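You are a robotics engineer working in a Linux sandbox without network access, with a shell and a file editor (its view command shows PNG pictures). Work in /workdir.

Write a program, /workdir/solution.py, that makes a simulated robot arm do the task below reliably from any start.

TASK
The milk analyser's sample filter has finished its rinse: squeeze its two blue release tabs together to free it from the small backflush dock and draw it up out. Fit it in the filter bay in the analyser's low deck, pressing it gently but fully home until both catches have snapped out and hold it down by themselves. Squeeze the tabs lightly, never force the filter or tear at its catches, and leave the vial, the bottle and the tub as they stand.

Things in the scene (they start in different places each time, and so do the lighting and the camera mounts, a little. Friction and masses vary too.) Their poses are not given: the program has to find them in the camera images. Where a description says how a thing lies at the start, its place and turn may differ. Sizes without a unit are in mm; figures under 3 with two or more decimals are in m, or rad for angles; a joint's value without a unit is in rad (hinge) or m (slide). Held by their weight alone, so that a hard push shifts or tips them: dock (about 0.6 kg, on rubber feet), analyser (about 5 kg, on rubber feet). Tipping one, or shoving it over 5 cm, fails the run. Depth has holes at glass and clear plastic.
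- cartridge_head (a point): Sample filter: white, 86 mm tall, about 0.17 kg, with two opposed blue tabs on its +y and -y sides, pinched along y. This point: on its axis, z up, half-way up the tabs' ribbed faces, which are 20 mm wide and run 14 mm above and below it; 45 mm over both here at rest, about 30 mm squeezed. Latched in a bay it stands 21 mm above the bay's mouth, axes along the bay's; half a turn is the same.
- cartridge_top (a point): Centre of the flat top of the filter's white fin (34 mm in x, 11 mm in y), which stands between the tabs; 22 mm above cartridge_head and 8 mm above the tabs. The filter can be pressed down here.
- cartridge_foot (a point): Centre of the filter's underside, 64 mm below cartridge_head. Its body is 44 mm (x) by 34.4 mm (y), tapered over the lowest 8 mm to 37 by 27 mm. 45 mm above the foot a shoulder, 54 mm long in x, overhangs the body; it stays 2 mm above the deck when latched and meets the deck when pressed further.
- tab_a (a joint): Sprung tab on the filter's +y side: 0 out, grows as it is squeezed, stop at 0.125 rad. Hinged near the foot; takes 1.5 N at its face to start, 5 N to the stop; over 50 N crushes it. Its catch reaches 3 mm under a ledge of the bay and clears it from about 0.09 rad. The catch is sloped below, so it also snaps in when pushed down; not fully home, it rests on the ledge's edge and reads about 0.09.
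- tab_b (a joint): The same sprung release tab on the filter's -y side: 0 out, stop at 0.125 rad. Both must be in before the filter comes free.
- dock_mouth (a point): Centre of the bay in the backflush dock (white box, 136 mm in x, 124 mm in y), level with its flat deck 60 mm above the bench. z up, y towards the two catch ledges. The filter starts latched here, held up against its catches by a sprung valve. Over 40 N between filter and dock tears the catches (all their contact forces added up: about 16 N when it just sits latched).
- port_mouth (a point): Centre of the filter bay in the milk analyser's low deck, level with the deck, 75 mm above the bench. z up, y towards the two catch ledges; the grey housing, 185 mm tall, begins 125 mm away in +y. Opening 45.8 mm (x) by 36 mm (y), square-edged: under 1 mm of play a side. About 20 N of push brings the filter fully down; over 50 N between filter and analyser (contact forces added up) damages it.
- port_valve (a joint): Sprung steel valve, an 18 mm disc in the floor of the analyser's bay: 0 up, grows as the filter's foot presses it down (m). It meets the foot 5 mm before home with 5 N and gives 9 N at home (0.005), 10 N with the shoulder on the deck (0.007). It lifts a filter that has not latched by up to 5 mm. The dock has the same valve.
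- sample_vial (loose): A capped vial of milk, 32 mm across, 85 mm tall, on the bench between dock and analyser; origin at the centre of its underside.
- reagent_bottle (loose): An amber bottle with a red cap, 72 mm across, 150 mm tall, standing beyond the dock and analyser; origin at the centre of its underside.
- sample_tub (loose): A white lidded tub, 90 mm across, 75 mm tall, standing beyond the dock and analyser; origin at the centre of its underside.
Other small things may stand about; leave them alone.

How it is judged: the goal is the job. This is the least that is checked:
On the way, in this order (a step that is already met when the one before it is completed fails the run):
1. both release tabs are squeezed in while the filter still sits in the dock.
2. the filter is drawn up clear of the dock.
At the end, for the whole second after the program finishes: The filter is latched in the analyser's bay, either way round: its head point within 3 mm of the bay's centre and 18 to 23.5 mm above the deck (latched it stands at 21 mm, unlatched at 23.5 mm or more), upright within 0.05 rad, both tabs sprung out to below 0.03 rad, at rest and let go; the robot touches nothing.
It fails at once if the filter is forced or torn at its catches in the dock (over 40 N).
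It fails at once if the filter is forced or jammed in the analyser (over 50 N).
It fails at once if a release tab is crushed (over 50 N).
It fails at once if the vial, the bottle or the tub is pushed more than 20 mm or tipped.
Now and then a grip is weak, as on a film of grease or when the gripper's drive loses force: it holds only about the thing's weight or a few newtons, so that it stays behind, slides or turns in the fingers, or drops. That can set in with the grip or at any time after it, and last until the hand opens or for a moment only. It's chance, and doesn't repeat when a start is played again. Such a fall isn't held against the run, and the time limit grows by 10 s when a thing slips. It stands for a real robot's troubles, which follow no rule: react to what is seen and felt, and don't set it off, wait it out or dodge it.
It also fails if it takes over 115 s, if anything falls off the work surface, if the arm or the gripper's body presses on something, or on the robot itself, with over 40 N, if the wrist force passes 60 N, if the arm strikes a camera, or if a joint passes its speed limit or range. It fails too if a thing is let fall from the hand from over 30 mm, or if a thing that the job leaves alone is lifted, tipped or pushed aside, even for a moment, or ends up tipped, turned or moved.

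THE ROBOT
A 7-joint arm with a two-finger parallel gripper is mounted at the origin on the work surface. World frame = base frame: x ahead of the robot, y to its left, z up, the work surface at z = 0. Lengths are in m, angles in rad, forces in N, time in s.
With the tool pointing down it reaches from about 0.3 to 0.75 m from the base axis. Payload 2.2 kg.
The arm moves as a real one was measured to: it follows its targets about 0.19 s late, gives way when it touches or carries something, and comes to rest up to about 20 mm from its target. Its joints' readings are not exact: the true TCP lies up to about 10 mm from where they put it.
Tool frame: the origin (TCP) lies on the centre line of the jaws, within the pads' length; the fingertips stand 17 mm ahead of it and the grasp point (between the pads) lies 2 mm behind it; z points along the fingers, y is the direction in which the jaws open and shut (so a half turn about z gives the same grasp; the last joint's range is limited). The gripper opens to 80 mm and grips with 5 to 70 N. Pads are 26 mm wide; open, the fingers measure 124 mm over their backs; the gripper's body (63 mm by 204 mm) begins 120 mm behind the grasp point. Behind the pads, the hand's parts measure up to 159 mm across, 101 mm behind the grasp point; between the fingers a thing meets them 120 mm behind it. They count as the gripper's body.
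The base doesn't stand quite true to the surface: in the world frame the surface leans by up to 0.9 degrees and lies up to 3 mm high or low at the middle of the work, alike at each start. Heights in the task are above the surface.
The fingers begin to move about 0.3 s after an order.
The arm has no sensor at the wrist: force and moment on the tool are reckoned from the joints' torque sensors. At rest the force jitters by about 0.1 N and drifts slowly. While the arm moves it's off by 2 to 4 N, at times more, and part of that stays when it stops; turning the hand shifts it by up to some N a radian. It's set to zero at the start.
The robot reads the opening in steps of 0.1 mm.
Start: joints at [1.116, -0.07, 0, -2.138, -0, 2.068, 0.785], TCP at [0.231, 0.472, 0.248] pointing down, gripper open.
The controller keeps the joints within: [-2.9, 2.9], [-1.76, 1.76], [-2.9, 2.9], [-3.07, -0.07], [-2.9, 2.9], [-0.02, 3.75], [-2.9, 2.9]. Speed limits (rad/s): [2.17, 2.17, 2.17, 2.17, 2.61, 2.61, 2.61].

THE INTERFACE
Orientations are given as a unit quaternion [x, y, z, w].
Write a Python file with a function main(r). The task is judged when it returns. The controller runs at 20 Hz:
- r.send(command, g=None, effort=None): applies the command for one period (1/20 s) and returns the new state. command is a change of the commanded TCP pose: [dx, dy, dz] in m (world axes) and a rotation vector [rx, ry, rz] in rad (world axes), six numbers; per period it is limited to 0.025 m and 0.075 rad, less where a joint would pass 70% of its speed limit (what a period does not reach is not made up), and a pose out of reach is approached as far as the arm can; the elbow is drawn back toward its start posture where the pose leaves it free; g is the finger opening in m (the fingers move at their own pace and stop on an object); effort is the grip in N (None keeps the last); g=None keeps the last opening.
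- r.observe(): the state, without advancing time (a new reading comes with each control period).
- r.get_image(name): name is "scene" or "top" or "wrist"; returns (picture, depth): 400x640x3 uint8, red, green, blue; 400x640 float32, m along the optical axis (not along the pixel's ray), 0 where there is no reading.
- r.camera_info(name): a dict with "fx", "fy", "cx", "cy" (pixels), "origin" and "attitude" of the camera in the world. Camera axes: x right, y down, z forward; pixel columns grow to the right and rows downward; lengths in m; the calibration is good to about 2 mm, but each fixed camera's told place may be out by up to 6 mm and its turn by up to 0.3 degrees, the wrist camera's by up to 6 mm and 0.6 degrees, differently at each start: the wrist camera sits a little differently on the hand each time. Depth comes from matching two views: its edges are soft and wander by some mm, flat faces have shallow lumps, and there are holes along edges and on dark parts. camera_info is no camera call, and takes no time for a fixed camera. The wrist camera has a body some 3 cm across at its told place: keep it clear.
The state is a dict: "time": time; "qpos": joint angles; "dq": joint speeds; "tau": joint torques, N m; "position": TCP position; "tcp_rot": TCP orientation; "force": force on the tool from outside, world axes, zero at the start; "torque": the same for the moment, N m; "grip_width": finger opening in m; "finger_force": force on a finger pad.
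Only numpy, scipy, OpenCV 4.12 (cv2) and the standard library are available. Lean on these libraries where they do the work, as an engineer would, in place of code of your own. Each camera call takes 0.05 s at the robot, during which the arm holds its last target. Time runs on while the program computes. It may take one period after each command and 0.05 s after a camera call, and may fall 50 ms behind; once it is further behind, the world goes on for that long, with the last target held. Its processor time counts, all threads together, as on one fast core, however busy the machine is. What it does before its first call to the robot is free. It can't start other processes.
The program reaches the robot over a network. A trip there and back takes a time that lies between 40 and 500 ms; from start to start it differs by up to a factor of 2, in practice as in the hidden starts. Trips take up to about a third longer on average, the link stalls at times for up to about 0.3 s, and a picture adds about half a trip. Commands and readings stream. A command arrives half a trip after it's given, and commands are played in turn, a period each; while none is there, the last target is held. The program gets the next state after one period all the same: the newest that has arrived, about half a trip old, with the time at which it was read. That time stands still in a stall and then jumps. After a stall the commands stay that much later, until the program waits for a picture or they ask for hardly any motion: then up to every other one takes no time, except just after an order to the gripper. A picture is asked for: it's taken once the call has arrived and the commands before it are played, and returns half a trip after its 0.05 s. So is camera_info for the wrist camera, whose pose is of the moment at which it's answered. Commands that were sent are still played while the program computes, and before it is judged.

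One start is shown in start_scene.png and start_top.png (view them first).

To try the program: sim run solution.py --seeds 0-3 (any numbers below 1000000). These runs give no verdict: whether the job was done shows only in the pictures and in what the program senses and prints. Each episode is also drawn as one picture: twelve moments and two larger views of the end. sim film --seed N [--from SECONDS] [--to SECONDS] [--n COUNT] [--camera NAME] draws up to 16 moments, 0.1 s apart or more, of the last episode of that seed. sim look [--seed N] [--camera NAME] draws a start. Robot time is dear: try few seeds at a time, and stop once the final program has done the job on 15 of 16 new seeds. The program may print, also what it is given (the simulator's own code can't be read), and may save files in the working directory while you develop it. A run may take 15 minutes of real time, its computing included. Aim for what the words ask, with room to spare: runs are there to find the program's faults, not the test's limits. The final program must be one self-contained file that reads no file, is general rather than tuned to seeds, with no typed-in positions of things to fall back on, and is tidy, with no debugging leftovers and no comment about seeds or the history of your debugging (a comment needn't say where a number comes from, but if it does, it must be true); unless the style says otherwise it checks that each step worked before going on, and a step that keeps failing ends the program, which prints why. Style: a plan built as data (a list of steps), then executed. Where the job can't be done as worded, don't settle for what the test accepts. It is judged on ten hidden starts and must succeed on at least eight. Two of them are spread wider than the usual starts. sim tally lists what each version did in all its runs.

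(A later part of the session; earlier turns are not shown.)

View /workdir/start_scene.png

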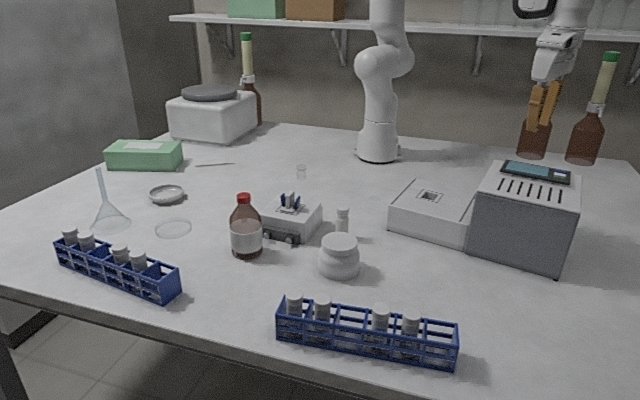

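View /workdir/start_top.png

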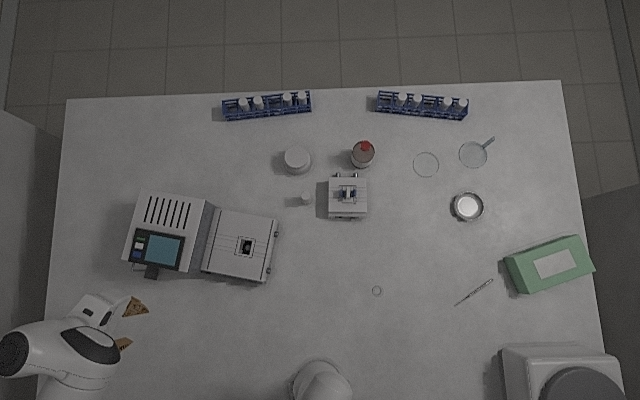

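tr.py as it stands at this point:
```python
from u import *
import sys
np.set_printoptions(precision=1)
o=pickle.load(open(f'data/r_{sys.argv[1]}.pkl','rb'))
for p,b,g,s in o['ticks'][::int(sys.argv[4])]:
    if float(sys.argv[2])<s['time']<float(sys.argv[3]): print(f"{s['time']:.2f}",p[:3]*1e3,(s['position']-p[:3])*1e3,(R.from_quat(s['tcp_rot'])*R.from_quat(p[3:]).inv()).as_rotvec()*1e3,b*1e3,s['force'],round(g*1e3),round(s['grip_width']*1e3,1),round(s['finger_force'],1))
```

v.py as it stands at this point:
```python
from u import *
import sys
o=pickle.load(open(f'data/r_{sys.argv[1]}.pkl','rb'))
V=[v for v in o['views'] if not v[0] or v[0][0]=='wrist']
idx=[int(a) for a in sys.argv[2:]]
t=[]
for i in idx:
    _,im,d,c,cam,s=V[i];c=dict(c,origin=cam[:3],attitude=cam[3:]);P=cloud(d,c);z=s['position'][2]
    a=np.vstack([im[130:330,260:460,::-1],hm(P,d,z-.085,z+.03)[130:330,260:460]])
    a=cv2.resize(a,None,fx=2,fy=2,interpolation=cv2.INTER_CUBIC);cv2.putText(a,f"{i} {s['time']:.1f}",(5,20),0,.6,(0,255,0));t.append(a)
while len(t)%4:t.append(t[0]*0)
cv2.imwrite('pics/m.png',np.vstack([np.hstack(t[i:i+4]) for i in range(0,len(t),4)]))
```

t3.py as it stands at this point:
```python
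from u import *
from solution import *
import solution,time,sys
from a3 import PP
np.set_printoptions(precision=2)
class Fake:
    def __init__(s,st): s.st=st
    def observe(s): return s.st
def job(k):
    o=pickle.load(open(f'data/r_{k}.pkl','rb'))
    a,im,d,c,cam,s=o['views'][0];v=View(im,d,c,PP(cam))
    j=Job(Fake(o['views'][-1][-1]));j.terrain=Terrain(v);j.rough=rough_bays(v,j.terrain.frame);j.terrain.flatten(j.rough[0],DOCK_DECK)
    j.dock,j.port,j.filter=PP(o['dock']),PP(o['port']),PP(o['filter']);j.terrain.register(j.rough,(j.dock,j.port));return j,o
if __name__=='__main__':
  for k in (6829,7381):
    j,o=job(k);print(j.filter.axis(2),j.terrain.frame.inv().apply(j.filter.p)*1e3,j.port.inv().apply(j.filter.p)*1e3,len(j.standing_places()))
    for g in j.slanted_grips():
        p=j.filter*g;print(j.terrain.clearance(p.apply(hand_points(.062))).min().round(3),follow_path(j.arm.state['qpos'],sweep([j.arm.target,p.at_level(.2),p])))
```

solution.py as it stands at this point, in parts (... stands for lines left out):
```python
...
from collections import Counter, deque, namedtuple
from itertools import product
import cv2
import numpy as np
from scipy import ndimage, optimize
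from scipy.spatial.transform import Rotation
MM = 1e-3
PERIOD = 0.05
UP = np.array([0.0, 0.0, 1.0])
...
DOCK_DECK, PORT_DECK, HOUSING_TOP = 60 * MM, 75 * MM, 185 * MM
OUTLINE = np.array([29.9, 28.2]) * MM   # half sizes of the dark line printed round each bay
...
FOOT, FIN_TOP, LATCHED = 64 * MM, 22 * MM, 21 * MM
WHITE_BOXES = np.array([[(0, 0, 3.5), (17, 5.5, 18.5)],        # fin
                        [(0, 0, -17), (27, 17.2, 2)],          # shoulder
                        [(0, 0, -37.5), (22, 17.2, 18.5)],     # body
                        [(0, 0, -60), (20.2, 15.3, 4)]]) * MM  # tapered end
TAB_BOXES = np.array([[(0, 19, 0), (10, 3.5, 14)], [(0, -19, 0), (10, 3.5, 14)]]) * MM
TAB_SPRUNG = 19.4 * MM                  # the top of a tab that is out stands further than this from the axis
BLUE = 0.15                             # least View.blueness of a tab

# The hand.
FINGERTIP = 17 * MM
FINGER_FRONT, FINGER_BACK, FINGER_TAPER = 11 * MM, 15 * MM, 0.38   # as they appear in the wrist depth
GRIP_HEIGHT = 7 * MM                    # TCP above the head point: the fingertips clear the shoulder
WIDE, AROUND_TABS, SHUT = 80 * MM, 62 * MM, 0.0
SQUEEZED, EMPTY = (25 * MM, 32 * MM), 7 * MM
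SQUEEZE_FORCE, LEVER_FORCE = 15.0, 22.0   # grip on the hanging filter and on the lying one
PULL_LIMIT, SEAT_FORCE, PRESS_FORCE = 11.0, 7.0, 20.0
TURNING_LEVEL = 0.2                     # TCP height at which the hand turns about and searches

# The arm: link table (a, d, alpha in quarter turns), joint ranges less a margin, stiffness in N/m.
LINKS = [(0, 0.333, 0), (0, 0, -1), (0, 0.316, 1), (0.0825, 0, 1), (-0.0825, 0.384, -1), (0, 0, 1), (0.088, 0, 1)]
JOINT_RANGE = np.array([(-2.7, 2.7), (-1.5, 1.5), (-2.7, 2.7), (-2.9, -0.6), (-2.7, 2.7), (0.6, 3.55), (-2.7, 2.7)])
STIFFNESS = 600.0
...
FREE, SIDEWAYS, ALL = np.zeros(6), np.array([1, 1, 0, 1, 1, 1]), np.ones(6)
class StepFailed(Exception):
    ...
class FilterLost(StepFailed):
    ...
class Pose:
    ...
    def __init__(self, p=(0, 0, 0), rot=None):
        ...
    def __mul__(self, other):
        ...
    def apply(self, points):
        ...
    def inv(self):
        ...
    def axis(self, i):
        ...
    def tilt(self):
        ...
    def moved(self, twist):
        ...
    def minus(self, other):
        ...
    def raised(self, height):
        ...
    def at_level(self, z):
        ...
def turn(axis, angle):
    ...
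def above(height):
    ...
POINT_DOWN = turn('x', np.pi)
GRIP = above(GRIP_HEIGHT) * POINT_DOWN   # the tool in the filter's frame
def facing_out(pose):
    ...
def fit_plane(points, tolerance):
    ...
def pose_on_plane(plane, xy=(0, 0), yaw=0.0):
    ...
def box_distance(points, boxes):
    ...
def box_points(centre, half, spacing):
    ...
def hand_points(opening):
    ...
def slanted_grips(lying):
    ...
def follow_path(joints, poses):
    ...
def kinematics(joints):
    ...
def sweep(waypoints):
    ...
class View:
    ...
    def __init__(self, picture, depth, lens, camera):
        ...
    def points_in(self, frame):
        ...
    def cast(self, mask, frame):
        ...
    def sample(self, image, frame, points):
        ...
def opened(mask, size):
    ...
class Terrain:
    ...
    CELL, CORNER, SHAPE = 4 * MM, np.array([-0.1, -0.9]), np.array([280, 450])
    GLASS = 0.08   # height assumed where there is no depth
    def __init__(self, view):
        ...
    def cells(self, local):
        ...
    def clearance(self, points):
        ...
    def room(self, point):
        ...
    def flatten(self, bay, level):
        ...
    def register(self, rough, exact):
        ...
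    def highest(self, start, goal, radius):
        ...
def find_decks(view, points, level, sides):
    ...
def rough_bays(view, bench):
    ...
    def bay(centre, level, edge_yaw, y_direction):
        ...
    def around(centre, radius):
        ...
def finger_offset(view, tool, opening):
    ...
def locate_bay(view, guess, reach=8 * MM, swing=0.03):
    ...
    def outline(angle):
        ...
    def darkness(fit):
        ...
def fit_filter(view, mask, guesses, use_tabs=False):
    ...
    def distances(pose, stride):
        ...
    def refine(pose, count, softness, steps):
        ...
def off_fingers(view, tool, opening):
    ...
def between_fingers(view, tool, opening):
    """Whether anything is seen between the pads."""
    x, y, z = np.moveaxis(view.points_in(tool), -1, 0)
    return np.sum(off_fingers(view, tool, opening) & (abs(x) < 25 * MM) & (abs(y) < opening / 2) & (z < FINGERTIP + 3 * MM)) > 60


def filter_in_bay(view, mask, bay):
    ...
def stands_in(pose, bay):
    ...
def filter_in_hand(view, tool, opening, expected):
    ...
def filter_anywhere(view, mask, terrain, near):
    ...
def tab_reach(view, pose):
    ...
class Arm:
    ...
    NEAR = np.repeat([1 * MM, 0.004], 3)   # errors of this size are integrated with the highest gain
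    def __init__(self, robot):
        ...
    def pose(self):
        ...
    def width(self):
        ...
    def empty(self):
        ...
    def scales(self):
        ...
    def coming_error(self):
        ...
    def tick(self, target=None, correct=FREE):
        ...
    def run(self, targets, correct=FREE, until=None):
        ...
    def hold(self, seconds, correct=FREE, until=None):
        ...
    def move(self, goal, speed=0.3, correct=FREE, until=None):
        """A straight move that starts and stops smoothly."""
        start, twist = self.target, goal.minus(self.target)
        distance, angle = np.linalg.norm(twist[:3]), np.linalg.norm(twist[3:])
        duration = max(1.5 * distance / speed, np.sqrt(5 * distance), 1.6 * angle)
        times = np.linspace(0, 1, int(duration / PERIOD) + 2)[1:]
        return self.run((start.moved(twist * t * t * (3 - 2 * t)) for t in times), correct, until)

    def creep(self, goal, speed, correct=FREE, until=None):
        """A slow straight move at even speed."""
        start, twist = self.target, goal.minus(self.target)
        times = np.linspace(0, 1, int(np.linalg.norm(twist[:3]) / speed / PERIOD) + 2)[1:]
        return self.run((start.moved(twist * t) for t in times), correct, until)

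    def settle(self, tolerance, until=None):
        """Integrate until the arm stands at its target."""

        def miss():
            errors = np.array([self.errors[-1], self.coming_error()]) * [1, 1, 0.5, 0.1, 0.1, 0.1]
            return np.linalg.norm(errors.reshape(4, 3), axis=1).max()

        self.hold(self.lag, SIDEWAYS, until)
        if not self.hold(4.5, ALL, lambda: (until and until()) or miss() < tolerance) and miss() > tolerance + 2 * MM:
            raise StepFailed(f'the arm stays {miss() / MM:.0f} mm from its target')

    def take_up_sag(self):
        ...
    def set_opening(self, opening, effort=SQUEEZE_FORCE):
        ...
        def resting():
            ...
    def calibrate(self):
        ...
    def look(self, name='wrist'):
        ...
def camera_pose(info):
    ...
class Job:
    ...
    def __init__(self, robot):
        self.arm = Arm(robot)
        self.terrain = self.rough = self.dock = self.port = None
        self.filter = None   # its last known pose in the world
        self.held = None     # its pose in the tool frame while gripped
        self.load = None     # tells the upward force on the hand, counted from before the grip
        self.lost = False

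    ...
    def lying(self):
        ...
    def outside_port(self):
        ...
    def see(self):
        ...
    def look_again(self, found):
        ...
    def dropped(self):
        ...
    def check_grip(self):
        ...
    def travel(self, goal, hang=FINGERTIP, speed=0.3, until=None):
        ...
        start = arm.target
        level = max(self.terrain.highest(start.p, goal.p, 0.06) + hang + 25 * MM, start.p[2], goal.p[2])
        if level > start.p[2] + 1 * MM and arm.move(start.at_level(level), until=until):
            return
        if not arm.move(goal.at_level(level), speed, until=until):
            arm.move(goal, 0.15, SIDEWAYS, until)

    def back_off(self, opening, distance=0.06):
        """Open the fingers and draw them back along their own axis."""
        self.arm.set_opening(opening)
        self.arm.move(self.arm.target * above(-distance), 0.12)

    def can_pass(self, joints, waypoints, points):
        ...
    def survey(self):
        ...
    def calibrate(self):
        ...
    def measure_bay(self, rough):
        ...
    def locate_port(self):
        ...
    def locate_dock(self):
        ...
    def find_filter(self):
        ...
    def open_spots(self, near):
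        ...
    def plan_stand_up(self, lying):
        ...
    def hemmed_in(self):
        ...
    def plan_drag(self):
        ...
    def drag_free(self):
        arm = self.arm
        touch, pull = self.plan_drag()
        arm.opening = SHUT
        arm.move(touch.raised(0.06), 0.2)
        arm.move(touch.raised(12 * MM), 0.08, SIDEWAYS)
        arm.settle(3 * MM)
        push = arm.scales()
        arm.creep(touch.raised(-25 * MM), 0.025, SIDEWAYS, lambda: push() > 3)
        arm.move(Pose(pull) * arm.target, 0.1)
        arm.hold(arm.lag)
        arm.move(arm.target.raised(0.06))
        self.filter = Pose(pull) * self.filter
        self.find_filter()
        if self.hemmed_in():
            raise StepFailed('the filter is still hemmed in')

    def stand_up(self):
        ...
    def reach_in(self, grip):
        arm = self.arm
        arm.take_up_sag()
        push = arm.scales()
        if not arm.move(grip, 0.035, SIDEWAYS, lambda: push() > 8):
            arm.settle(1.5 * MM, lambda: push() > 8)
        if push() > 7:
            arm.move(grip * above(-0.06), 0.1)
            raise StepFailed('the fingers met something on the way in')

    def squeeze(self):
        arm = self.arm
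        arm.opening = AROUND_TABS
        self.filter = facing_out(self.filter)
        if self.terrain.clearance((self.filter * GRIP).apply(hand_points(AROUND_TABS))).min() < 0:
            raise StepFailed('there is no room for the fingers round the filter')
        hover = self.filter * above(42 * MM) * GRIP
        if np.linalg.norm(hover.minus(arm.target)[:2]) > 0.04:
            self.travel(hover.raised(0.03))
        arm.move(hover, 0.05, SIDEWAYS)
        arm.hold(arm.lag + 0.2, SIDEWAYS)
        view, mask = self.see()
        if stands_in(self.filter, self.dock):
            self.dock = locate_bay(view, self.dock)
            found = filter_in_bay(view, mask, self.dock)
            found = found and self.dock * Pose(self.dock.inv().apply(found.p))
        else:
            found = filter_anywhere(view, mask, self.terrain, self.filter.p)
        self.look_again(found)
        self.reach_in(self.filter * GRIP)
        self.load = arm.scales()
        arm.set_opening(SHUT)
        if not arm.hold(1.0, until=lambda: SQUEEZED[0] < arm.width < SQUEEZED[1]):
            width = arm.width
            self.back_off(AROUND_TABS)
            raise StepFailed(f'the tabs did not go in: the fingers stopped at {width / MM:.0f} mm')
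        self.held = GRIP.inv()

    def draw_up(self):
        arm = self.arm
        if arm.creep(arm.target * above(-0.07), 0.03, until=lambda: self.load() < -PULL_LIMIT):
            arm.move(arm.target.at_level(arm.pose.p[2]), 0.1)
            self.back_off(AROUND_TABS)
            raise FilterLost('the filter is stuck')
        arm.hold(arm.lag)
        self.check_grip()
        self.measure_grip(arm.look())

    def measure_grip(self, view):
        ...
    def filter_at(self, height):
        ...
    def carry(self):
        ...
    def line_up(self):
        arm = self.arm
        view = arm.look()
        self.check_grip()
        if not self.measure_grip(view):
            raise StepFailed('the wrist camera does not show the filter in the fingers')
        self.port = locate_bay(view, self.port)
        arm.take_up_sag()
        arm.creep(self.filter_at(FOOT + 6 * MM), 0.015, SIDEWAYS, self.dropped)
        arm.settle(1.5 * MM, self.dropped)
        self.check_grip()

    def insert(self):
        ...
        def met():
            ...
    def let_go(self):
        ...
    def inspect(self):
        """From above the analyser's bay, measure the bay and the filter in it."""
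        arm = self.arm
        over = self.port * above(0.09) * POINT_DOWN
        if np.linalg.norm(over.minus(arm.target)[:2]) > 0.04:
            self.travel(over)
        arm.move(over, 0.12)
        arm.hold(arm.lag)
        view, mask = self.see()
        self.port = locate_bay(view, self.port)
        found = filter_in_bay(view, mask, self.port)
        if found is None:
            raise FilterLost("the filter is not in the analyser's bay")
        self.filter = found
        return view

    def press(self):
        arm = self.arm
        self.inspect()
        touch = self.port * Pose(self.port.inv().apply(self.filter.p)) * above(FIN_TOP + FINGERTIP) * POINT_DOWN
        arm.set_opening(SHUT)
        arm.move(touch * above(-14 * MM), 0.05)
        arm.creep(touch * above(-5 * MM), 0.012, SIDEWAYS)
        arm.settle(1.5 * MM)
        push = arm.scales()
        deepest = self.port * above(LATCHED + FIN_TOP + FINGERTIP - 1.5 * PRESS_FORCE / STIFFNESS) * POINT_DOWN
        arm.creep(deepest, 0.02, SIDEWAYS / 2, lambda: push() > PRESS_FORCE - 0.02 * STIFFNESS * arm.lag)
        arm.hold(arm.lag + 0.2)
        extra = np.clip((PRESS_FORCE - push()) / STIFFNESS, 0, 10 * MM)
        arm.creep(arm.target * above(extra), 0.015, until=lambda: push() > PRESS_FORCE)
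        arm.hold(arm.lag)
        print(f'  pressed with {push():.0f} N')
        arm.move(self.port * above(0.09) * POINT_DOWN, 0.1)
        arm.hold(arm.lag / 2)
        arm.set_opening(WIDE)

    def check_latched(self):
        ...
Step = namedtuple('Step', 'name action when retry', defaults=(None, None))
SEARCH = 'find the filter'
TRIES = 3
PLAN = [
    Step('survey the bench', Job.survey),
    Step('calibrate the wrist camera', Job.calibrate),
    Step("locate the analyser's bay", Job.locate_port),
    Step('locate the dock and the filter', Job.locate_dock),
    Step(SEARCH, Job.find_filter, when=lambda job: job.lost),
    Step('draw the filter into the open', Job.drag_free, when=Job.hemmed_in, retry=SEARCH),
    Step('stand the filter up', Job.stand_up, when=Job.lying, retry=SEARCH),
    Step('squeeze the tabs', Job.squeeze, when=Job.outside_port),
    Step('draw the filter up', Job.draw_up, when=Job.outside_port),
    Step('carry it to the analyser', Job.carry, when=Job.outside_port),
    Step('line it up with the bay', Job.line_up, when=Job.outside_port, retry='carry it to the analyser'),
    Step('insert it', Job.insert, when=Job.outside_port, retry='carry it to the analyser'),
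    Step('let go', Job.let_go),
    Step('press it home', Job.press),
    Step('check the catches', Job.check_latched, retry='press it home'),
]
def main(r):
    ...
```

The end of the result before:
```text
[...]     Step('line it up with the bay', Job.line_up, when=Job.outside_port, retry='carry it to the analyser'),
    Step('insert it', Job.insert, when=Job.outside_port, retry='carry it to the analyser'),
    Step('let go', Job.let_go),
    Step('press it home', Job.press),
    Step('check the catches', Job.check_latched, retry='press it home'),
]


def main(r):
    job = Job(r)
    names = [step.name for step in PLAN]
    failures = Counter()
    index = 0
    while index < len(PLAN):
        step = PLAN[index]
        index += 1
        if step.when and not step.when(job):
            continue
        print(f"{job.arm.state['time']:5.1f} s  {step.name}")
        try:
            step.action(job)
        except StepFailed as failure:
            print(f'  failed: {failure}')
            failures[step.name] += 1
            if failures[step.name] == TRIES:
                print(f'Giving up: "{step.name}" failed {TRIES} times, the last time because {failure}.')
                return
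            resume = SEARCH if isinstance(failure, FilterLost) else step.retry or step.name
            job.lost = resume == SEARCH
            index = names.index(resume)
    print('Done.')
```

```bash
cd /workdir; python3 - <<'E'
s=open('/workdir/solution.py').read()
def rep(a,b):
    global s
    assert s.count(a)==1,a
    s=s.replace(a,b)
rep("""    return np.sum(off_fingers(view, tool, opening) & (abs(x) < 25 * MM) & (abs(y) < opening / 2) & (z < FINGERTIP + 3 * MM)) > 60
""","""    gap = (abs(x) < 25 * MM) & (abs(y) < opening / 2) & (z < FINGERTIP + 3 * MM)
    return np.sum(gap & off_fingers(view, tool, opening)) > 60
""")
rep("def back_off(self, opening, distance=0.06):","def back_off(self):")
rep("""        self.arm.set_opening(opening)
        self.arm.move(self.arm.target * above(-distance), 0.12)""","""        self.arm.set_opening(AROUND_TABS)
        self.arm.move(self.arm.target * above(-0.06), 0.12)""")
s=s.replace("self.back_off(AROUND_TABS)","self.back_off()")
rep("""        arm.move(self.port * above(0.09) * POINT_DOWN, 0.1)
        arm.hold(arm.lag / 2)
        arm.set_opening(WIDE)
""","")
rep("""        arm.move(over, 0.12)
        arm.hold(arm.lag)
""","""        arm.move(over, 0.1)
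        arm.hold(arm.lag)
        if arm.opening == SHUT:
            arm.set_opening(AROUND_TABS)
""")
rep('''"""From above the analyser's bay, measure the bay and the filter in it."""''','''"""Go above the analyser's bay with open fingers and measure the bay and the filter in it."""''')
rep("""        self.lost = False
""","""        self.lost = False    # whether the last failure calls for a search
""")
open('/workdir/solution.py','w').write(s)
E
python3 - <<'E'
import pickle,glob,numpy as np
for f in glob.glob('/workdir/data/r_*'):
    T=pickle.load(open(f,'rb'))['ticks'];i=next(i for i,t in enumerate(T) if t[2]==0 and T[min(i+40,len(T)-1)][3]['grip_width']>.02)
    F=np.array([t[3]['force'] for t in T]);d=np.array([F[k-3:k+1].mean(0) for k in range(i,i+75)])-F[i-4:i].mean(0)
    print(f[-9:],d[:,2].min().round(1),np.linalg.norm(d[:,:2],axis=1).max().round(1))
E
sim run solution.py --seeds 200-207 | grep -E "seed .*:|peaks|failed|pressed|latched|Done|Giving|find|Error|Trace" | grep -v drawn
```

```text
_9980.pkl -3.5 5.4
_3391.pkl -4.3 4.3
_5779.pkl -5.4 5.7
_6727.pkl -4.0 5.5
_9456.pkl -3.1 4.2
_9296.pkl -4.2 2.7
_9314.pkl -5.1 5.0
_6829.pkl -4.2 4.9
_8103.pkl -2.3 2.1
_5849.pkl -3.1 4.2
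_7381.pkl -3.9 5.8
r_640.pkl -5.0 5.1
seed 200: ran (53.12 s, 0.78 s of it while the program computed)
  peaks (forces smoothed over 0.04 s; joint_speed as a share of its limit): {'wrist_N': 21.66, 'joint_speed': 0.17}
      pressed with 22 N
      latched: head 21.0 mm above the deck, tabs at 21.6 and 20.5 mm
    Done.
seed 201: ran (50.83 s, 0.7 s of it while the program computed)
  peaks (forces smoothed over 0.04 s; joint_speed as a share of its limit): {'wrist_N': 20.26, 'joint_speed': 0.25}
      pressed with 20 N
      latched: head 21.0 mm above the deck, tabs at 21.4 and 20.2 mm
    Done.
seed 202: ran (45.73 s, 0.88 s of it while the program computed)
  peaks (forces smoothed over 0.04 s; joint_speed as a share of its limit): {'wrist_N': 21.2, 'joint_speed': 0.25}
      pressed with 20 N
      latched: head 20.9 mm above the deck, tabs at 21.6 and 20.7 mm
    Done.
seed 203: ran (56.58 s, 0.98 s of it while the program computed)
  peaks (forces smoothed over 0.04 s; joint_speed as a share of its limit): {'wrist_N': 21.96, 'joint_speed': 0.21}
      pressed with 20 N
      latched: head 20.9 mm above the deck, tabs at 21.5 and 20.6 mm
    Done.
seed 204: ran (47.9 s, 0.69 s of it while the program computed)
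  peaks (forces smoothed over 0.04 s; joint_speed as a share of its limit): {'wrist_N': 21.24, 'joint_speed': 0.19}
      pressed with 20 N
      latched: head 20.9 mm above the deck, tabs at 21.4 and 20.4 mm
    Done.
seed 205: ran (46.36 s, 0.5 s of it while the program computed)
  peaks (forces smoothed over 0.04 s; joint_speed as a share of its limit): {'wrist_N': 23.41, 'joint_speed': 0.19}
      pressed with 21 N
      latched: head 21.0 mm above the deck, tabs at 21.2 and 20.8 mm
    Done.
seed 206: ran (42.54 s, 0.79 s of it while the program computed)
  peaks (forces smoothed over 0.04 s; joint_speed as a share of its limit): {'wrist_N': 21.07, 'joint_speed': 0.22}
      pressed with 21 N
      latched: head 21.0 mm above the deck, tabs at 21.9 and 20.5 mm
    Done.
seed 207: ran (56.88 s, 0.68 s of it while the program computed)
  peaks (forces smoothed over 0.04 s; joint_speed as a share of its limit): {'wrist_N': 20.66, 'joint_speed': 0.23}
      pressed with 19 N
      latched: head 21.0 mm above the deck, tabs at 21.2 and 20.7 mm
    Done.
```

```bash
cd /workdir; cat > drop2.py <<'E'

def _hook(arm):
    j=DEV['job']
    if j.held is None or DEV.get('n',0)>40: return
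    hd=j.dock.inv().apply(arm.pose.p); hp=j.port.inv().apply(arm.pose.p)
    over=np.hypot(*hp[:2])<.02
    go={'dock':hd[2]>.04,'bay':over and hp[2]<.095,'slide':over and hp[2]<.125}[MODE]
    if 'n' not in DEV and go: DEV['n']=0; log('forced slip',MODE)
    if 'n' in DEV:
        DEV['n']+=1
        if DEV['n']==1: arm.opening=.055 if MODE!='slide' else .047
        if DEV['n']==(8 if MODE!='slide' else 6): arm.opening=0.0
DEV['hook']=_hook
E
i=20; for m in dock bay slide; do (cat solution.py harness.py drop2.py; echo "MODE='$m'") > dev_$m.py; sim run dev_$m.py --seeds $i | grep -v -E "survey|calibrate|locate the"; i=$((i+1)); done
```

```text
seed 20: ran (67.17 s, 0.88 s of it while the program computed)
  peaks (forces smoothed over 0.04 s; joint_speed as a share of its limit): {'wrist_N': 21.14, 'joint_speed': 0.33}
  printed:
          # off [ 0.8 -0.3 -3. ] lag 0.587
      9.7 s  squeeze the tabs
     16.5 s  draw the filter up
          # forced slip dock
      failed: there is nothing between the fingers
     20.0 s  find the filter
          # found [ 408.8 -277.    91.5] [ 0.9 -3.2 99.9]
     22.8 s  squeeze the tabs
     30.7 s  draw the filter up
          # held True [ -0.9  -0.3  -1.1 -17.4   3.   -6.3] 27.359
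     34.1 s  carry it to the analyser
     39.6 s  line it up with the bay
          # held True [ -1.   -0.3  -1.  -16.7   1.7 -24.2] 27.359
          # slow settle 3.608 [-0.8 -0.7  0.5 -0.4  0.4 -0.1]
     45.2 s  insert it
     49.0 s  let go
     51.0 s  press it home
      pressed with 20 N
     61.7 s  check the catches
      latched: head 20.9 mm above the deck, tabs at 21.5 and 20.3 mm
    Done.
    key 1304
seed 20 drawn, picture: /workdir/pics/film_63_20.png
1 run
seed 21: ran (45.2 s, 0.81 s of it while the program computed)
  peaks (forces smoothed over 0.04 s; joint_speed as a share of its limit): {'wrist_N': 22.29, 'joint_speed': 0.26}
  printed:
          # off [ 2.2 -0.1  0.9] lag 0.57
      9.0 s  squeeze the tabs
     17.2 s  draw the filter up
          # held True [-1.6 -0.5 -0.   4.5  2.1 -4.9] 27.141
     20.6 s  carry it to the analyser
     24.8 s  line it up with the bay
          # held True [-1.6 -0.4  0.1 -0.3  5.7 -0.8] 27.141
          # forced slip bay
      failed: the filter slipped from the fingers
     27.8 s  find the filter
          # found [518.8  53.2 113. ] [  2.3   1.6 100. ]
     29.8 s  let go
     29.8 s  press it home
      pressed with 22 N
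     39.9 s  check the catches
      latched: head 21.0 mm above the deck, tabs at 21.3 and 21.0 mm
    Done.
    key 943
seed 21 drawn, picture: /workdir/pics/film_64_21.png
1 run
seed 22: ran (55.08 s, 0.88 s of it while the program computed)
  peaks (forces smoothed over 0.04 s; joint_speed as a share of its limit): {'wrist_N': 24.77, 'joint_speed': 0.22}
  printed:
          # off [-1.8  0.5  2.8] lag 0.563
     10.6 s  squeeze the tabs
     16.8 s  draw the filter up
          # held True [ 1.6 -0.3 -1.4 -2.3  0.  -9.9] 27.141
     20.2 s  carry it to the analyser
          # forced slip slide
     26.4 s  line it up with the bay
          # held True [  1.5  -0.4  -1.3  -6.8  -4.4 -12.4] 27.141
          # slow settle 4.333 [ 0.3  0.1 -0.3 -0.2  1.   0. ]
     32.9 s  insert it
     36.5 s  let go
     38.4 s  press it home
      pressed with 23 N
     49.6 s  check the catches
      latched: head 21.1 mm above the deck, tabs at 21.5 and 20.9 mm
    Done.
    key 3742
seed 22 drawn, picture: /workdir/pics/film_65_22.png
1 run
```

```bash
cd /workdir; python3 tr.py 1304 17.5 21.2 3 | awk '{print $1,$(NF-2),$(NF-1),$NF}' | tr '\n' ';'; python3 v.py 1304 3 4 5 6
```

View /workdir/pics/m.png

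```text
17.55 0 27.4 15.0;17.70 0 27.4 15.0;17.81 0 27.4 15.0;17.98 0 27.4 15.0;18.15 55 27.4 15.0;18.28 55 27.4 15.0;18.39 0 27.4 15.0;18.61 0 27.4 15.0;18.76 0 27.4 15.0;18.92 0 39.0 2.2;19.06 0 52.3 0.0;19.22 0 48.0 0.0;19.32 0 38.5 0.0;20.10 80 0.4 0.0;20.25 80 0.4 0.0;20.37 80 0.4 0.0;20.49 80 0.4 0.0;20.66 80 0.4 0.0;20.79 80 8.9 0.0;20.99 80 28.7 0.0;21.11 80 40.3 0.0;
```

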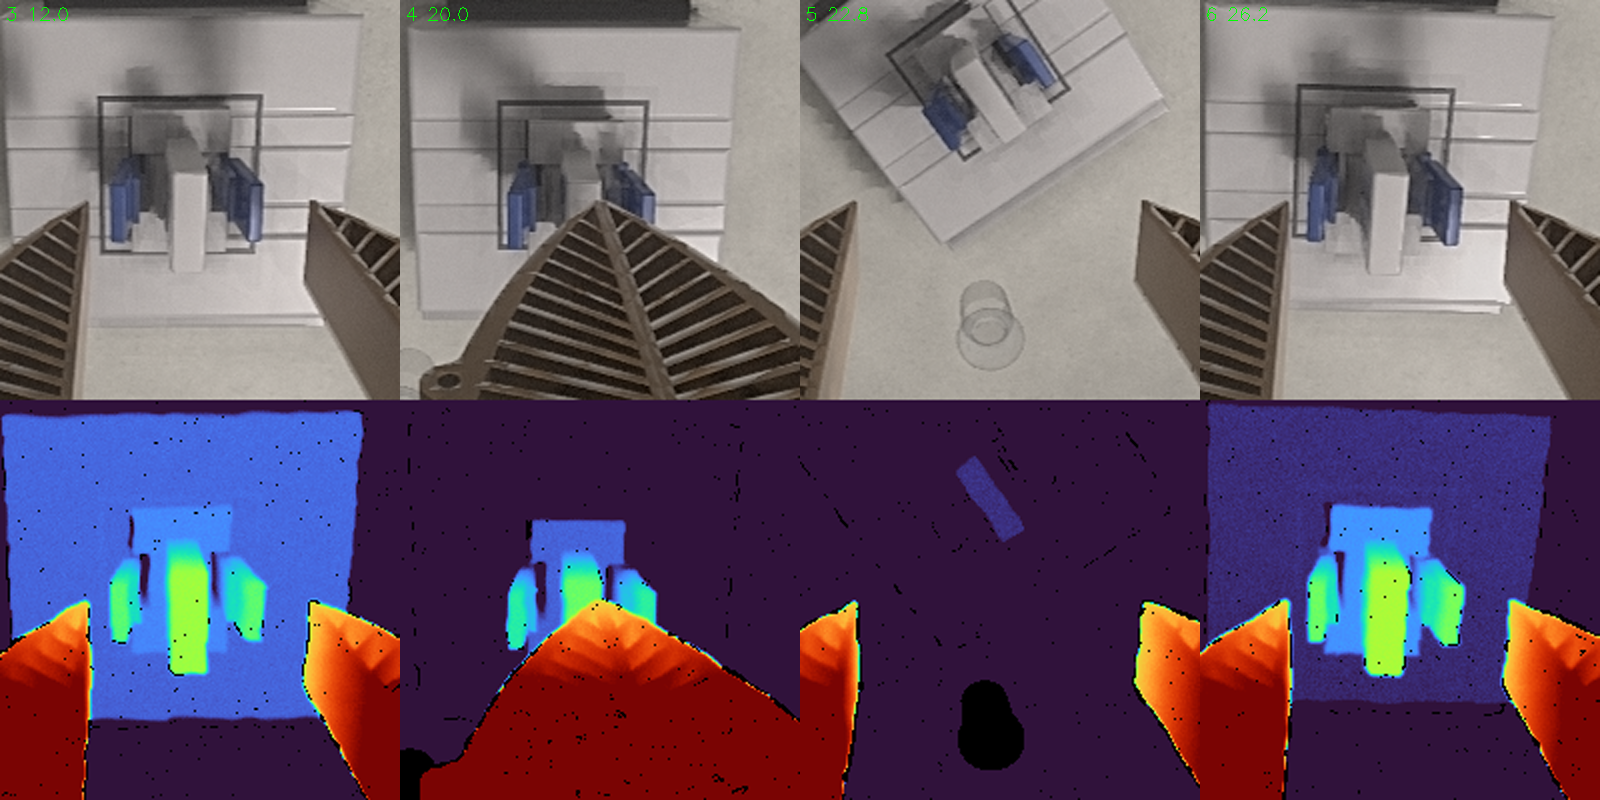

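```bash
cd /workdir; cat > sl.py <<'E'

_ri=Job.reach_in
def ri(self,g):
    global SQUEEZED
    DEV['k']=DEV.get('k',0)+1
    if MODE=='high': g=g.raised(.013)
    elif DEV['k']==2: g=g.raised(.0245); SQUEEZED=(.005,.032)
    _ri(self,g)
Job.reach_in=ri
E
(cat solution.py harness.py sl.py; echo "MODE='high'") > dev_a.py; (cat solution.py harness.py drop2.py sl.py; echo "MODE='dock'") > dev_b.py
sim run dev_a.py --seeds 23 | grep -v -E "survey|calibrate|locate the"; sim run dev_b.py --seeds 24 | grep -v -E "survey|calibrate|locate the"
```

```text
seed 23: ran (47.43 s, 0.81 s of it while the program computed)
  peaks (forces smoothed over 0.04 s; joint_speed as a share of its limit): {'wrist_N': 24.69, 'joint_speed': 0.19}
  printed:
          # off [-1.   0.1 -6.1] lag 0.563
      8.7 s  squeeze the tabs
          # slow settle 3.608 [-1.3  0.3  0.4  0.6  2.5  0.2]
     17.0 s  draw the filter up
          # held True [ -2.1  -0.8 -12.5  -3.3  30.4   6.7] 26.487
     20.5 s  carry it to the analyser
     24.5 s  line it up with the bay
          # held True [ -2.   -0.6 -12.4  -4.8  34.6  -3.2] 26.487
     27.7 s  insert it
     31.3 s  let go
     33.2 s  press it home
      pressed with 24 N
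     42.1 s  check the catches
      latched: head 20.9 mm above the deck, tabs at 21.2 and 20.8 mm
    Done.
    key 1194
seed 23 drawn, picture: /workdir/pics/film_66_23.png
1 run
seed 24: ran (85.18 s, 1.85 s of it while the program computed)
  peaks (forces smoothed over 0.04 s; joint_speed as a share of its limit): {'wrist_N': 22.66, 'joint_speed': 0.72}
  printed:
          # off [ 5.  -4.9  2. ] lag 0.667
      9.8 s  squeeze the tabs
     16.8 s  draw the filter up
          # forced slip dock
      failed: there is nothing between the fingers
     20.3 s  find the filter
          # found [ 571.1 -235.6   93.7] [-83.1   0.7  55.7]
     22.9 s  stand the filter up
          # found [ 427.3 -101.5   63.4] [  2.9   0.5 100. ]
     42.1 s  squeeze the tabs
     50.5 s  draw the filter up
          # held True [-1.3 -0.2 -0.8  0.4  5.4 -6.9] 27.25
     54.1 s  carry it to the analyser
     58.7 s  line it up with the bay
          # held True [-1.5 -0.1 -0.9 -1.6 -0.2 -2. ] 27.25
     62.0 s  insert it
     65.8 s  let go
     67.9 s  press it home
      pressed with 20 N
     79.7 s  check the catches
      latched: head 21.0 mm above the deck, tabs at 21.0 and 21.1 mm
    Done.
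    key 1088
seed 24 drawn, picture: /workdir/pics/film_67_24.png
1 run
```

```bash
cd /workdir; sed -i 's/np.sqrt(5 \* distance), 1.6 \* angle)/np.sqrt(5 * distance), 1.9 * angle)/' solution.py; (cat solution.py harness.py drop2.py sl.py; echo "MODE='dock'") > dev_b.py; sim run dev_b.py --seeds 20 | grep -v -E "survey|calibrate|locate the"
```

```text
seed 20: ran (55.44 s, 0.77 s of it while the program computed)
  peaks (forces smoothed over 0.04 s; joint_speed as a share of its limit): {'wrist_N': 6.48, 'joint_speed': 0.29}
  printed:
          # off [ 0.8 -0.3 -3. ] lag 0.587
      9.9 s  squeeze the tabs
     16.2 s  draw the filter up
          # forced slip dock
      failed: there is nothing between the fingers
     19.7 s  find the filter
          # found [ 409.6 -277.8   91.6] [  2.4   0.9 100. ]
     22.7 s  squeeze the tabs
          # slow settle 4.692 [ 0.  -0.5 -0.3  1.6  0.9 -0.2]
     33.5 s  draw the filter up
          # held True [ -0.3   0.5 -24.8   9.4  11.  -30.6] 8.72
     37.0 s  carry it to the analyser
     42.6 s  line it up with the bay
          # held True [ -0.4  -0.  -24.9   7.2   5.7 -11.9] 8.72
     48.3 s  insert it
     51.9 s  let go
      failed: the fingers did not open
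     53.8 s  let go
      failed: the fingers did not open
     53.8 s  let go
      failed: the fingers did not open
    Giving up: "let go" failed 3 times, the last time because the fingers did not open.
    key 1304
seed 20 drawn, picture: /workdir/pics/film_68_20.png
1 run
```

```bash
cd /workdir; python3 tr.py 1304 49 56 3; python3 v.py 1304 7 8 9 9
```

View /workdir/pics/film_68_20.png

```text
49.05 [548.4 223.3 166.2] [-1.6 -0.5 13.9] [-0.5  0.1 -0.1] [ -1.1   2.    8.5  24.4 -17.    7.4] [ 3.8 -2.1 -0.8] 0 8.7 15.0
49.23 [548.4 223.4 163.4] [-2.7 -1.1 14.3] [-0.6  0.3 -0.2] [ -0.7   2.2   8.5  24.6 -17.1   7.5] [ 4.3 -0.7 -0.7] 0 8.7 15.0
49.32 [548.5 223.4 159.7] [-3.2 -1.4 16.9] [-0.5  0.3 -0.2] [ -0.7   2.2   8.5  24.6 -17.1   7.5] [ 4.3 -0.9 -0.8] 0 8.7 15.0
49.57 [548.6 223.4 156.1] [-4.4 -2.  17.4] [-0.  -0.6 -0.1] [ -0.7   2.2   8.5  24.6 -17.1   7.5] [ 5.  -0.8  0. ] 0 8.7 15.0
49.71 [548.7 223.5 152.4] [-5.  -2.3 19.4] [ 0.4 -1.3 -0.1] [ -0.7   2.2   8.5  24.6 -17.1   7.5] [ 4.8  0.2 -0.1] 0 8.7 15.0
49.87 [548.8 223.5 148.7] [-5.  -2.4 21. ] [ 1.1 -3.  -0.1] [ -0.7   2.2   8.5  24.6 -17.1   7.5] [4.2 0.4 0.5] 0 8.7 15.0
49.92 [548.9 223.5 145.1] [-4.9 -2.4 23.9] [ 1.5 -3.8 -0.1] [ -0.7   2.2   8.5  24.6 -17.1   7.5] [ 3.7 -0.1  0.4] 0 8.7 15.0
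50.16 [549.  223.6 141.4] [-4.2 -2.2 22.2] [ 2.5 -5.6 -0.2] [ -0.7   2.2   8.5  24.6 -17.1   7.5] [ 3.8 -0.  -0.5] 0 8.7 15.0
50.31 [549.1 223.6 137.8] [-4.2 -2.1 21.7] [ 2.5 -5.3 -0.1] [ -0.7   2.2   8.5  24.6 -17.1   7.5] [ 4.4 -0.3 -0.6] 0 8.7 15.0
50.45 [549.2 223.7 134.1] [-4.1 -2.1 21.8] [ 2.6 -5.2 -0. ] [ -0.7   2.2   8.5  24.6 -17.1   7.5] [2.7 0.2 0.2] 0 8.7 15.0
50.58 [549.3 223.7 130.5] [-4.2 -2.  22.4] [ 2.7 -5.1  0. ] [ -0.7   2.2   8.5  24.6 -17.1   7.5] [ 3.2 -0.8 -0.7] 0 8.7 15.0
50.71 [549.4 223.7 126.8] [-4.2 -2.  22.9] [ 2.9 -5.1  0.1] [ -0.7   2.2   8.5  24.6 -17.1   7.5] [ 3.7 -1.1 -0.7] 0 8.7 15.0
50.91 [549.5 223.8 124.4] [-4.1 -1.8 20.7] [ 3.5 -5.3  0.1] [ -0.7   2.2   8.5  24.6 -17.1   7.5] [ 3.9 -0.3  0.1] 0 8.7 15.0
51.06 [549.5 223.8 124.4] [-3.8 -1.  19.6] [ 4.8 -6.4  0.3] [ -0.7   2.2   8.5  24.6 -17.1   7.5] [ 2.6 -1.9  3.8] 0 8.7 15.0
51.21 [549.5 223.8 124.4] [-3.6 -1.  19.5] [ 5.  -7.2  0.2] [ -0.7   2.2   8.5  24.6 -17.1   7.5] [ 2.6 -1.9  5.8] 0 8.7 15.0
51.34 [549.5 223.8 124.4] [-3.5 -1.  19. ] [ 5.7 -9.   0.3] [ -0.7   2.2   8.5  24.6 -17.1   7.5] [ 2.3 -1.5  7. ] 0 8.7 15.0
52.02 [549.5 223.8 124.4] [-3.2 -1.  18.5] [  6.4 -11.    0.3] [ -0.7   2.2   8.5  24.6 -17.1   7.5] [ 2.4 -0.8  7.2] 62 8.7 15.0
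52.14 [549.5 223.8 124.4] [-3.2 -1.  18.5] [  6.4 -11.    0.3] [ -0.7   2.2   8.5  24.6 -17.1   7.5] [ 2.4 -0.8  7.2] 62 8.7 15.0
52.32 [549.5 223.8 124.4] [-3.2 -1.  18.5] [  6.4 -11.    0.3] [ -0.7   2.2   8.5  24.6 -17.1   7.5] [ 2.4 -0.9  7.2] 62 8.7 15.0
52.47 [549.5 223.8 124.4] [-3.2 -1.  18.5] [  6.4 -11.    0.3] [ -0.7   2.2   8.5  24.6 -17.1   7.5] [ 2.4 -0.9  7.3] 62 8.7 15.0
52.64 [549.5 223.8 124.4] [-3.2 -1.  18.3] [  6.4 -11.    0.3] [ -0.7   2.2   8.5  24.6 -17.1   7.5] [ 2.9 -0.7  5.5] 62 10.5 2.0
52.77 [549.5 223.8 124.4] [-3.9 -1.3 14.5] [ 5.6 -8.7  0.4] [ -0.7   2.2   8.5  24.6 -17.1   7.5] [ 3.  -0.5  1.4] 62 21.1 0.0
52.88 [549.5 223.8 124.4] [-4.1 -1.4 10.9] [ 5.1 -7.   0.4] [ -0.7   2.2   8.5  24.6 -17.1   7.5] [ 3.3 -0.5  8.6] 62 32.6 15.4
53.08 [549.5 223.8 124.4] [-3.5 -1.4 11.2] [ 5.7 -8.7  0.2] [ -0.7   2.2   8.5  24.6 -17.1   7.5] [ 3.5 -0.1  5.7] 62 32.9 14.3
53.15 [549.5 223.8 127.6] [-3.5 -1.5  8.1] [ 5.7 -8.7  0.2] [ -0.7   2.2   8.5  24.6 -17.1   7.5] [3.3 0.  5.7] 62 32.9 14.3
53.37 [549.5 223.8 140.9] [-3.5 -1.4 -5.3] [ 5.6 -8.7  0.2] [ -0.7   2.2   8.5  24.6 -17.1   7.5] [3.4 0.1 5.7] 62 32.9 14.3
53.48 [549.5 223.8 157.9] [ -3.5  -1.4 -22.3] [ 5.6 -8.7  0.3] [ -0.7   2.2   8.5  24.6 -17.1   7.5] [3.3 0.1 5.8] 62 32.9 14.3
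53.68 [549.5 223.8 171.2] [ -3.4  -1.4 -35.5] [ 5.6 -9.   0.3] [ -0.7   2.2   8.5  24.6 -17.1   7.5] [3.2 0.3 4.1] 62 32.9 14.0
```

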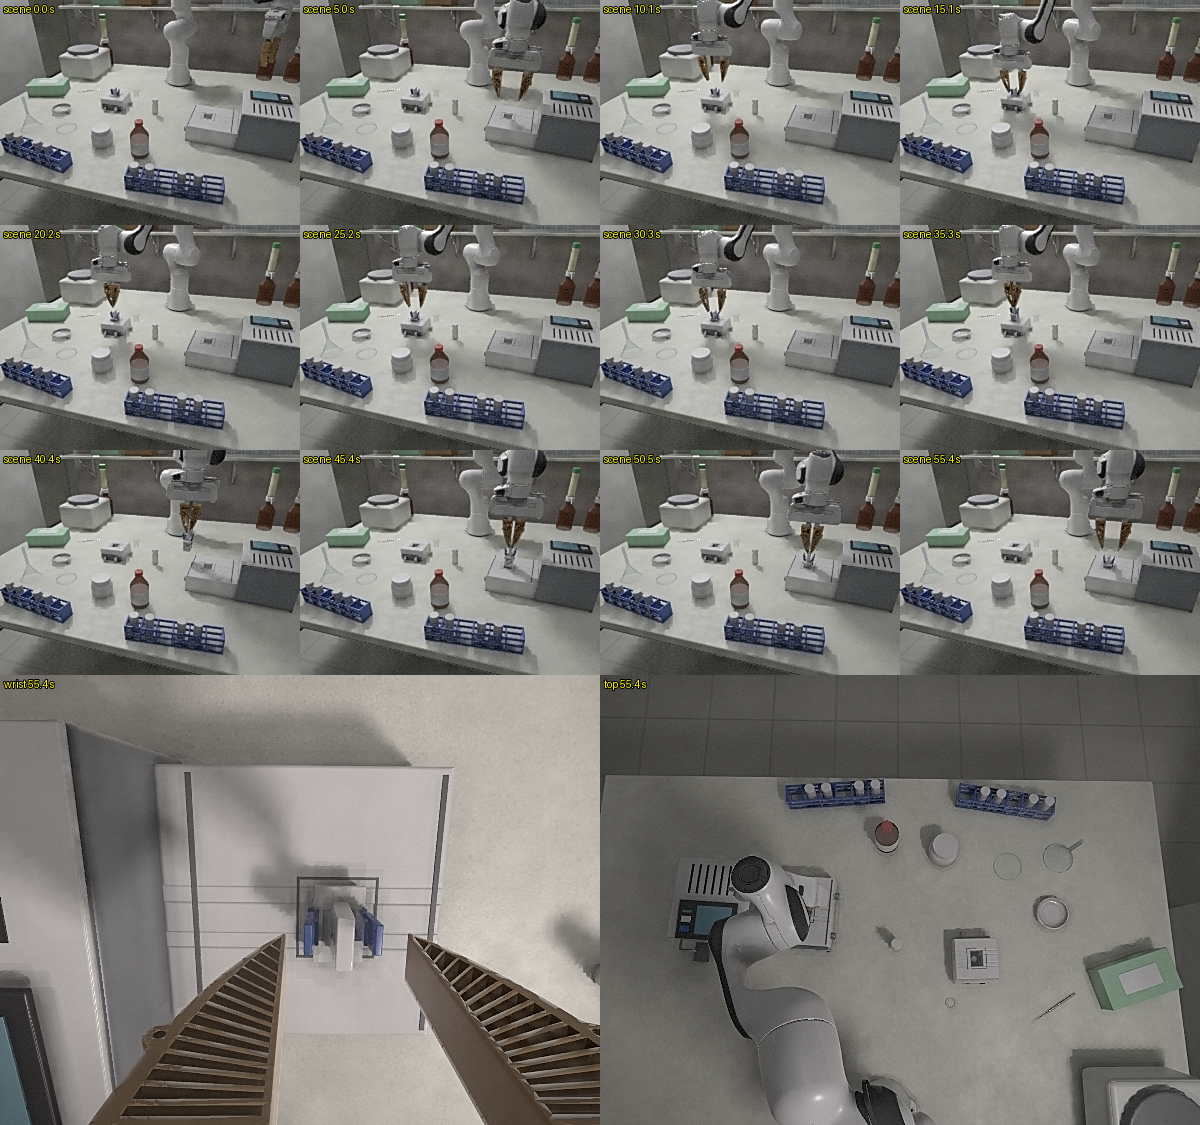

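```bash
cd /workdir; python3 - <<'E'
s=open('/workdir/solution.py').read()
def rep(a,b):
    global s
    assert s.count(a)==1,a
    s=s.replace(a,b)
rep("""            arm.set_opening(AROUND_TABS)
            arm.move(arm.target.raised(0.05), 0.12)
        if arm.width""","""            # Fingers that have slid up onto the fin must not open against the inside of the tabs.
            on_fin = arm.width < 20 * MM
            arm.set_opening(arm.width + 8 * MM if on_fin else AROUND_TABS)
            arm.move(arm.target.raised(0.05), 0.12)
            if on_fin:
                arm.hold(arm.lag)
        arm.set_opening(AROUND_TABS)
        if arm.width""")
rep("32 * MM), 7 * MM","32 * MM), 4 * MM")
rep("def settle(self, tolerance, until=None):","def settle(self, tolerance, correct=ALL, until=None):")
rep('stands at its target."""','stands at its target on the axes in `correct`."""')
rep("* [1, 1, 0.5, 0.1, 0.1, 0.1]","* [1, 1, 0.5, 0.1, 0.1, 0.1] * correct")
rep("""        if not self.hold(4.5, ALL, lambda: (until and until()) or miss() < tolerance) and miss() > tolerance + 2 * MM:
""","""        ended = self.hold(4.5, correct, lambda: (until and until()) or miss() < tolerance)
        if not ended and miss() > tolerance + 2 * MM:
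""")
rep("arm.settle(1.5 * MM, lambda: push() > 8)","arm.settle(1.5 * MM, ALL, lambda: push() > 8)")
rep("arm.settle(1.5 * MM, self.dropped)","arm.settle(1.5 * MM, SIDEWAYS, self.dropped)")
rep("        arm.settle(3 * MM)\n","        arm.settle(3 * MM, SIDEWAYS)\n")
open('/workdir/solution.py','w').write(s)
E
cat > t7.py <<'E'
from t3 import *
import os
for f in sorted(glob.glob('data/r_*'),key=os.path.getmtime)[-11:]:
    o=pickle.load(open(f,'rb'));P=PP(o['port']);T=o['ticks']
    if 'filter' not in o: continue
    rows=[(P.inv()*Pose(s['position'],R.from_quat(s['tcp_rot'])),P.inv()*PP(t),s) for t,b,g,s in T if g==0 and s['grip_width']>.02]
    rows=[(a,t,s) for a,t,s in rows if np.hypot(*a.p[:2])<.02 and .055<a.p[2]<.078]
    e=np.array([a.apply([0,0,.07])[:2]-t.apply([0,0,.07])[:2] for a,t,s in rows])
    if len(e): print(f,abs(e).max(0)*1e3)
E
python3 t7.py; (cat solution.py harness.py drop2.py sl.py; echo "MODE='dock'") > dev_b.py; sim run dev_b.py --seeds 20 | grep -v -E "survey|calibrate|locate the"; cat solution.py harness.py > dev.py; sim run dev.py --seeds 30-31 | grep -E "seed|peaks|failed|slow|pressed|latched"; python3 t7.py | tail -2
```

```text
data/r_9314.pkl [2.78 1.1 ]
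data/r_5849.pkl [2.32 0.24]
data/r_5779.pkl [2.62 0.81]
data/r_9456.pkl [0.48 0.15]
data/r_7381.pkl [0.2  0.11]
data/r_6829.pkl [1.13 0.95]
data/r_3742.pkl [4.5  1.48]
data/r_1194.pkl [0.53 0.17]
data/r_1088.pkl [2.74 0.14]
seed 20: ran (67.23 s, 0.91 s of it while the program computed)
  peaks (forces smoothed over 0.04 s; joint_speed as a share of its limit): {'wrist_N': 23.84, 'joint_speed': 0.29}
  printed:
          # off [ 0.8 -0.2 -3.4] lag 0.567
      9.9 s  squeeze the tabs
     16.3 s  draw the filter up
          # forced slip dock
      failed: there is nothing between the fingers
     19.8 s  find the filter
          # found [ 410.1 -277.7   91.1] [  2.4  -0.4 100. ]
     22.8 s  squeeze the tabs
     31.9 s  draw the filter up
          # held True [ -1.3  -2.2 -23.5  11.   12.4 162. ] 8.829
     35.3 s  carry it to the analyser
     40.8 s  line it up with the bay
          # held True [ -1.6   0.  -23.4  12.5  18.   -5.3] 8.829
     44.3 s  insert it
     48.0 s  let go
     51.6 s  press it home
      pressed with 22 N
     61.9 s  check the catches
      latched: head 20.9 mm above the deck, tabs at 21.2 and 20.4 mm
    Done.
    key 1304
seed 20 drawn, picture: /workdir/pics/film_69_20.png
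1 run
seed 30: ran (45.08 s, 0.41 s of it while the program computed)
  peaks (forces smoothed over 0.04 s; joint_speed as a share of its limit): {'wrist_N': 22.39, 'joint_speed': 0.19}
      pressed with 20 N
      latched: head 21.1 mm above the deck, tabs at 21.4 and 21.3 mm
seed 31: ran (49.41 s, 0.82 s of it while the program computed)
  peaks (forces smoothed over 0.04 s; joint_speed as a share of its limit): {'wrist_N': 22.38, 'joint_speed': 0.28}
      pressed with 21 N
      latched: head 21.0 mm above the deck, tabs at 21.3 and 20.6 mm
seed 30 drawn, picture: /workdir/pics/film_71_30.png
seed 31 drawn, picture: /workdir/pics/film_71_31.png
data/r_4314.pkl [0.31 0.15]
data/r_689.pkl [0.27 0.37]
```

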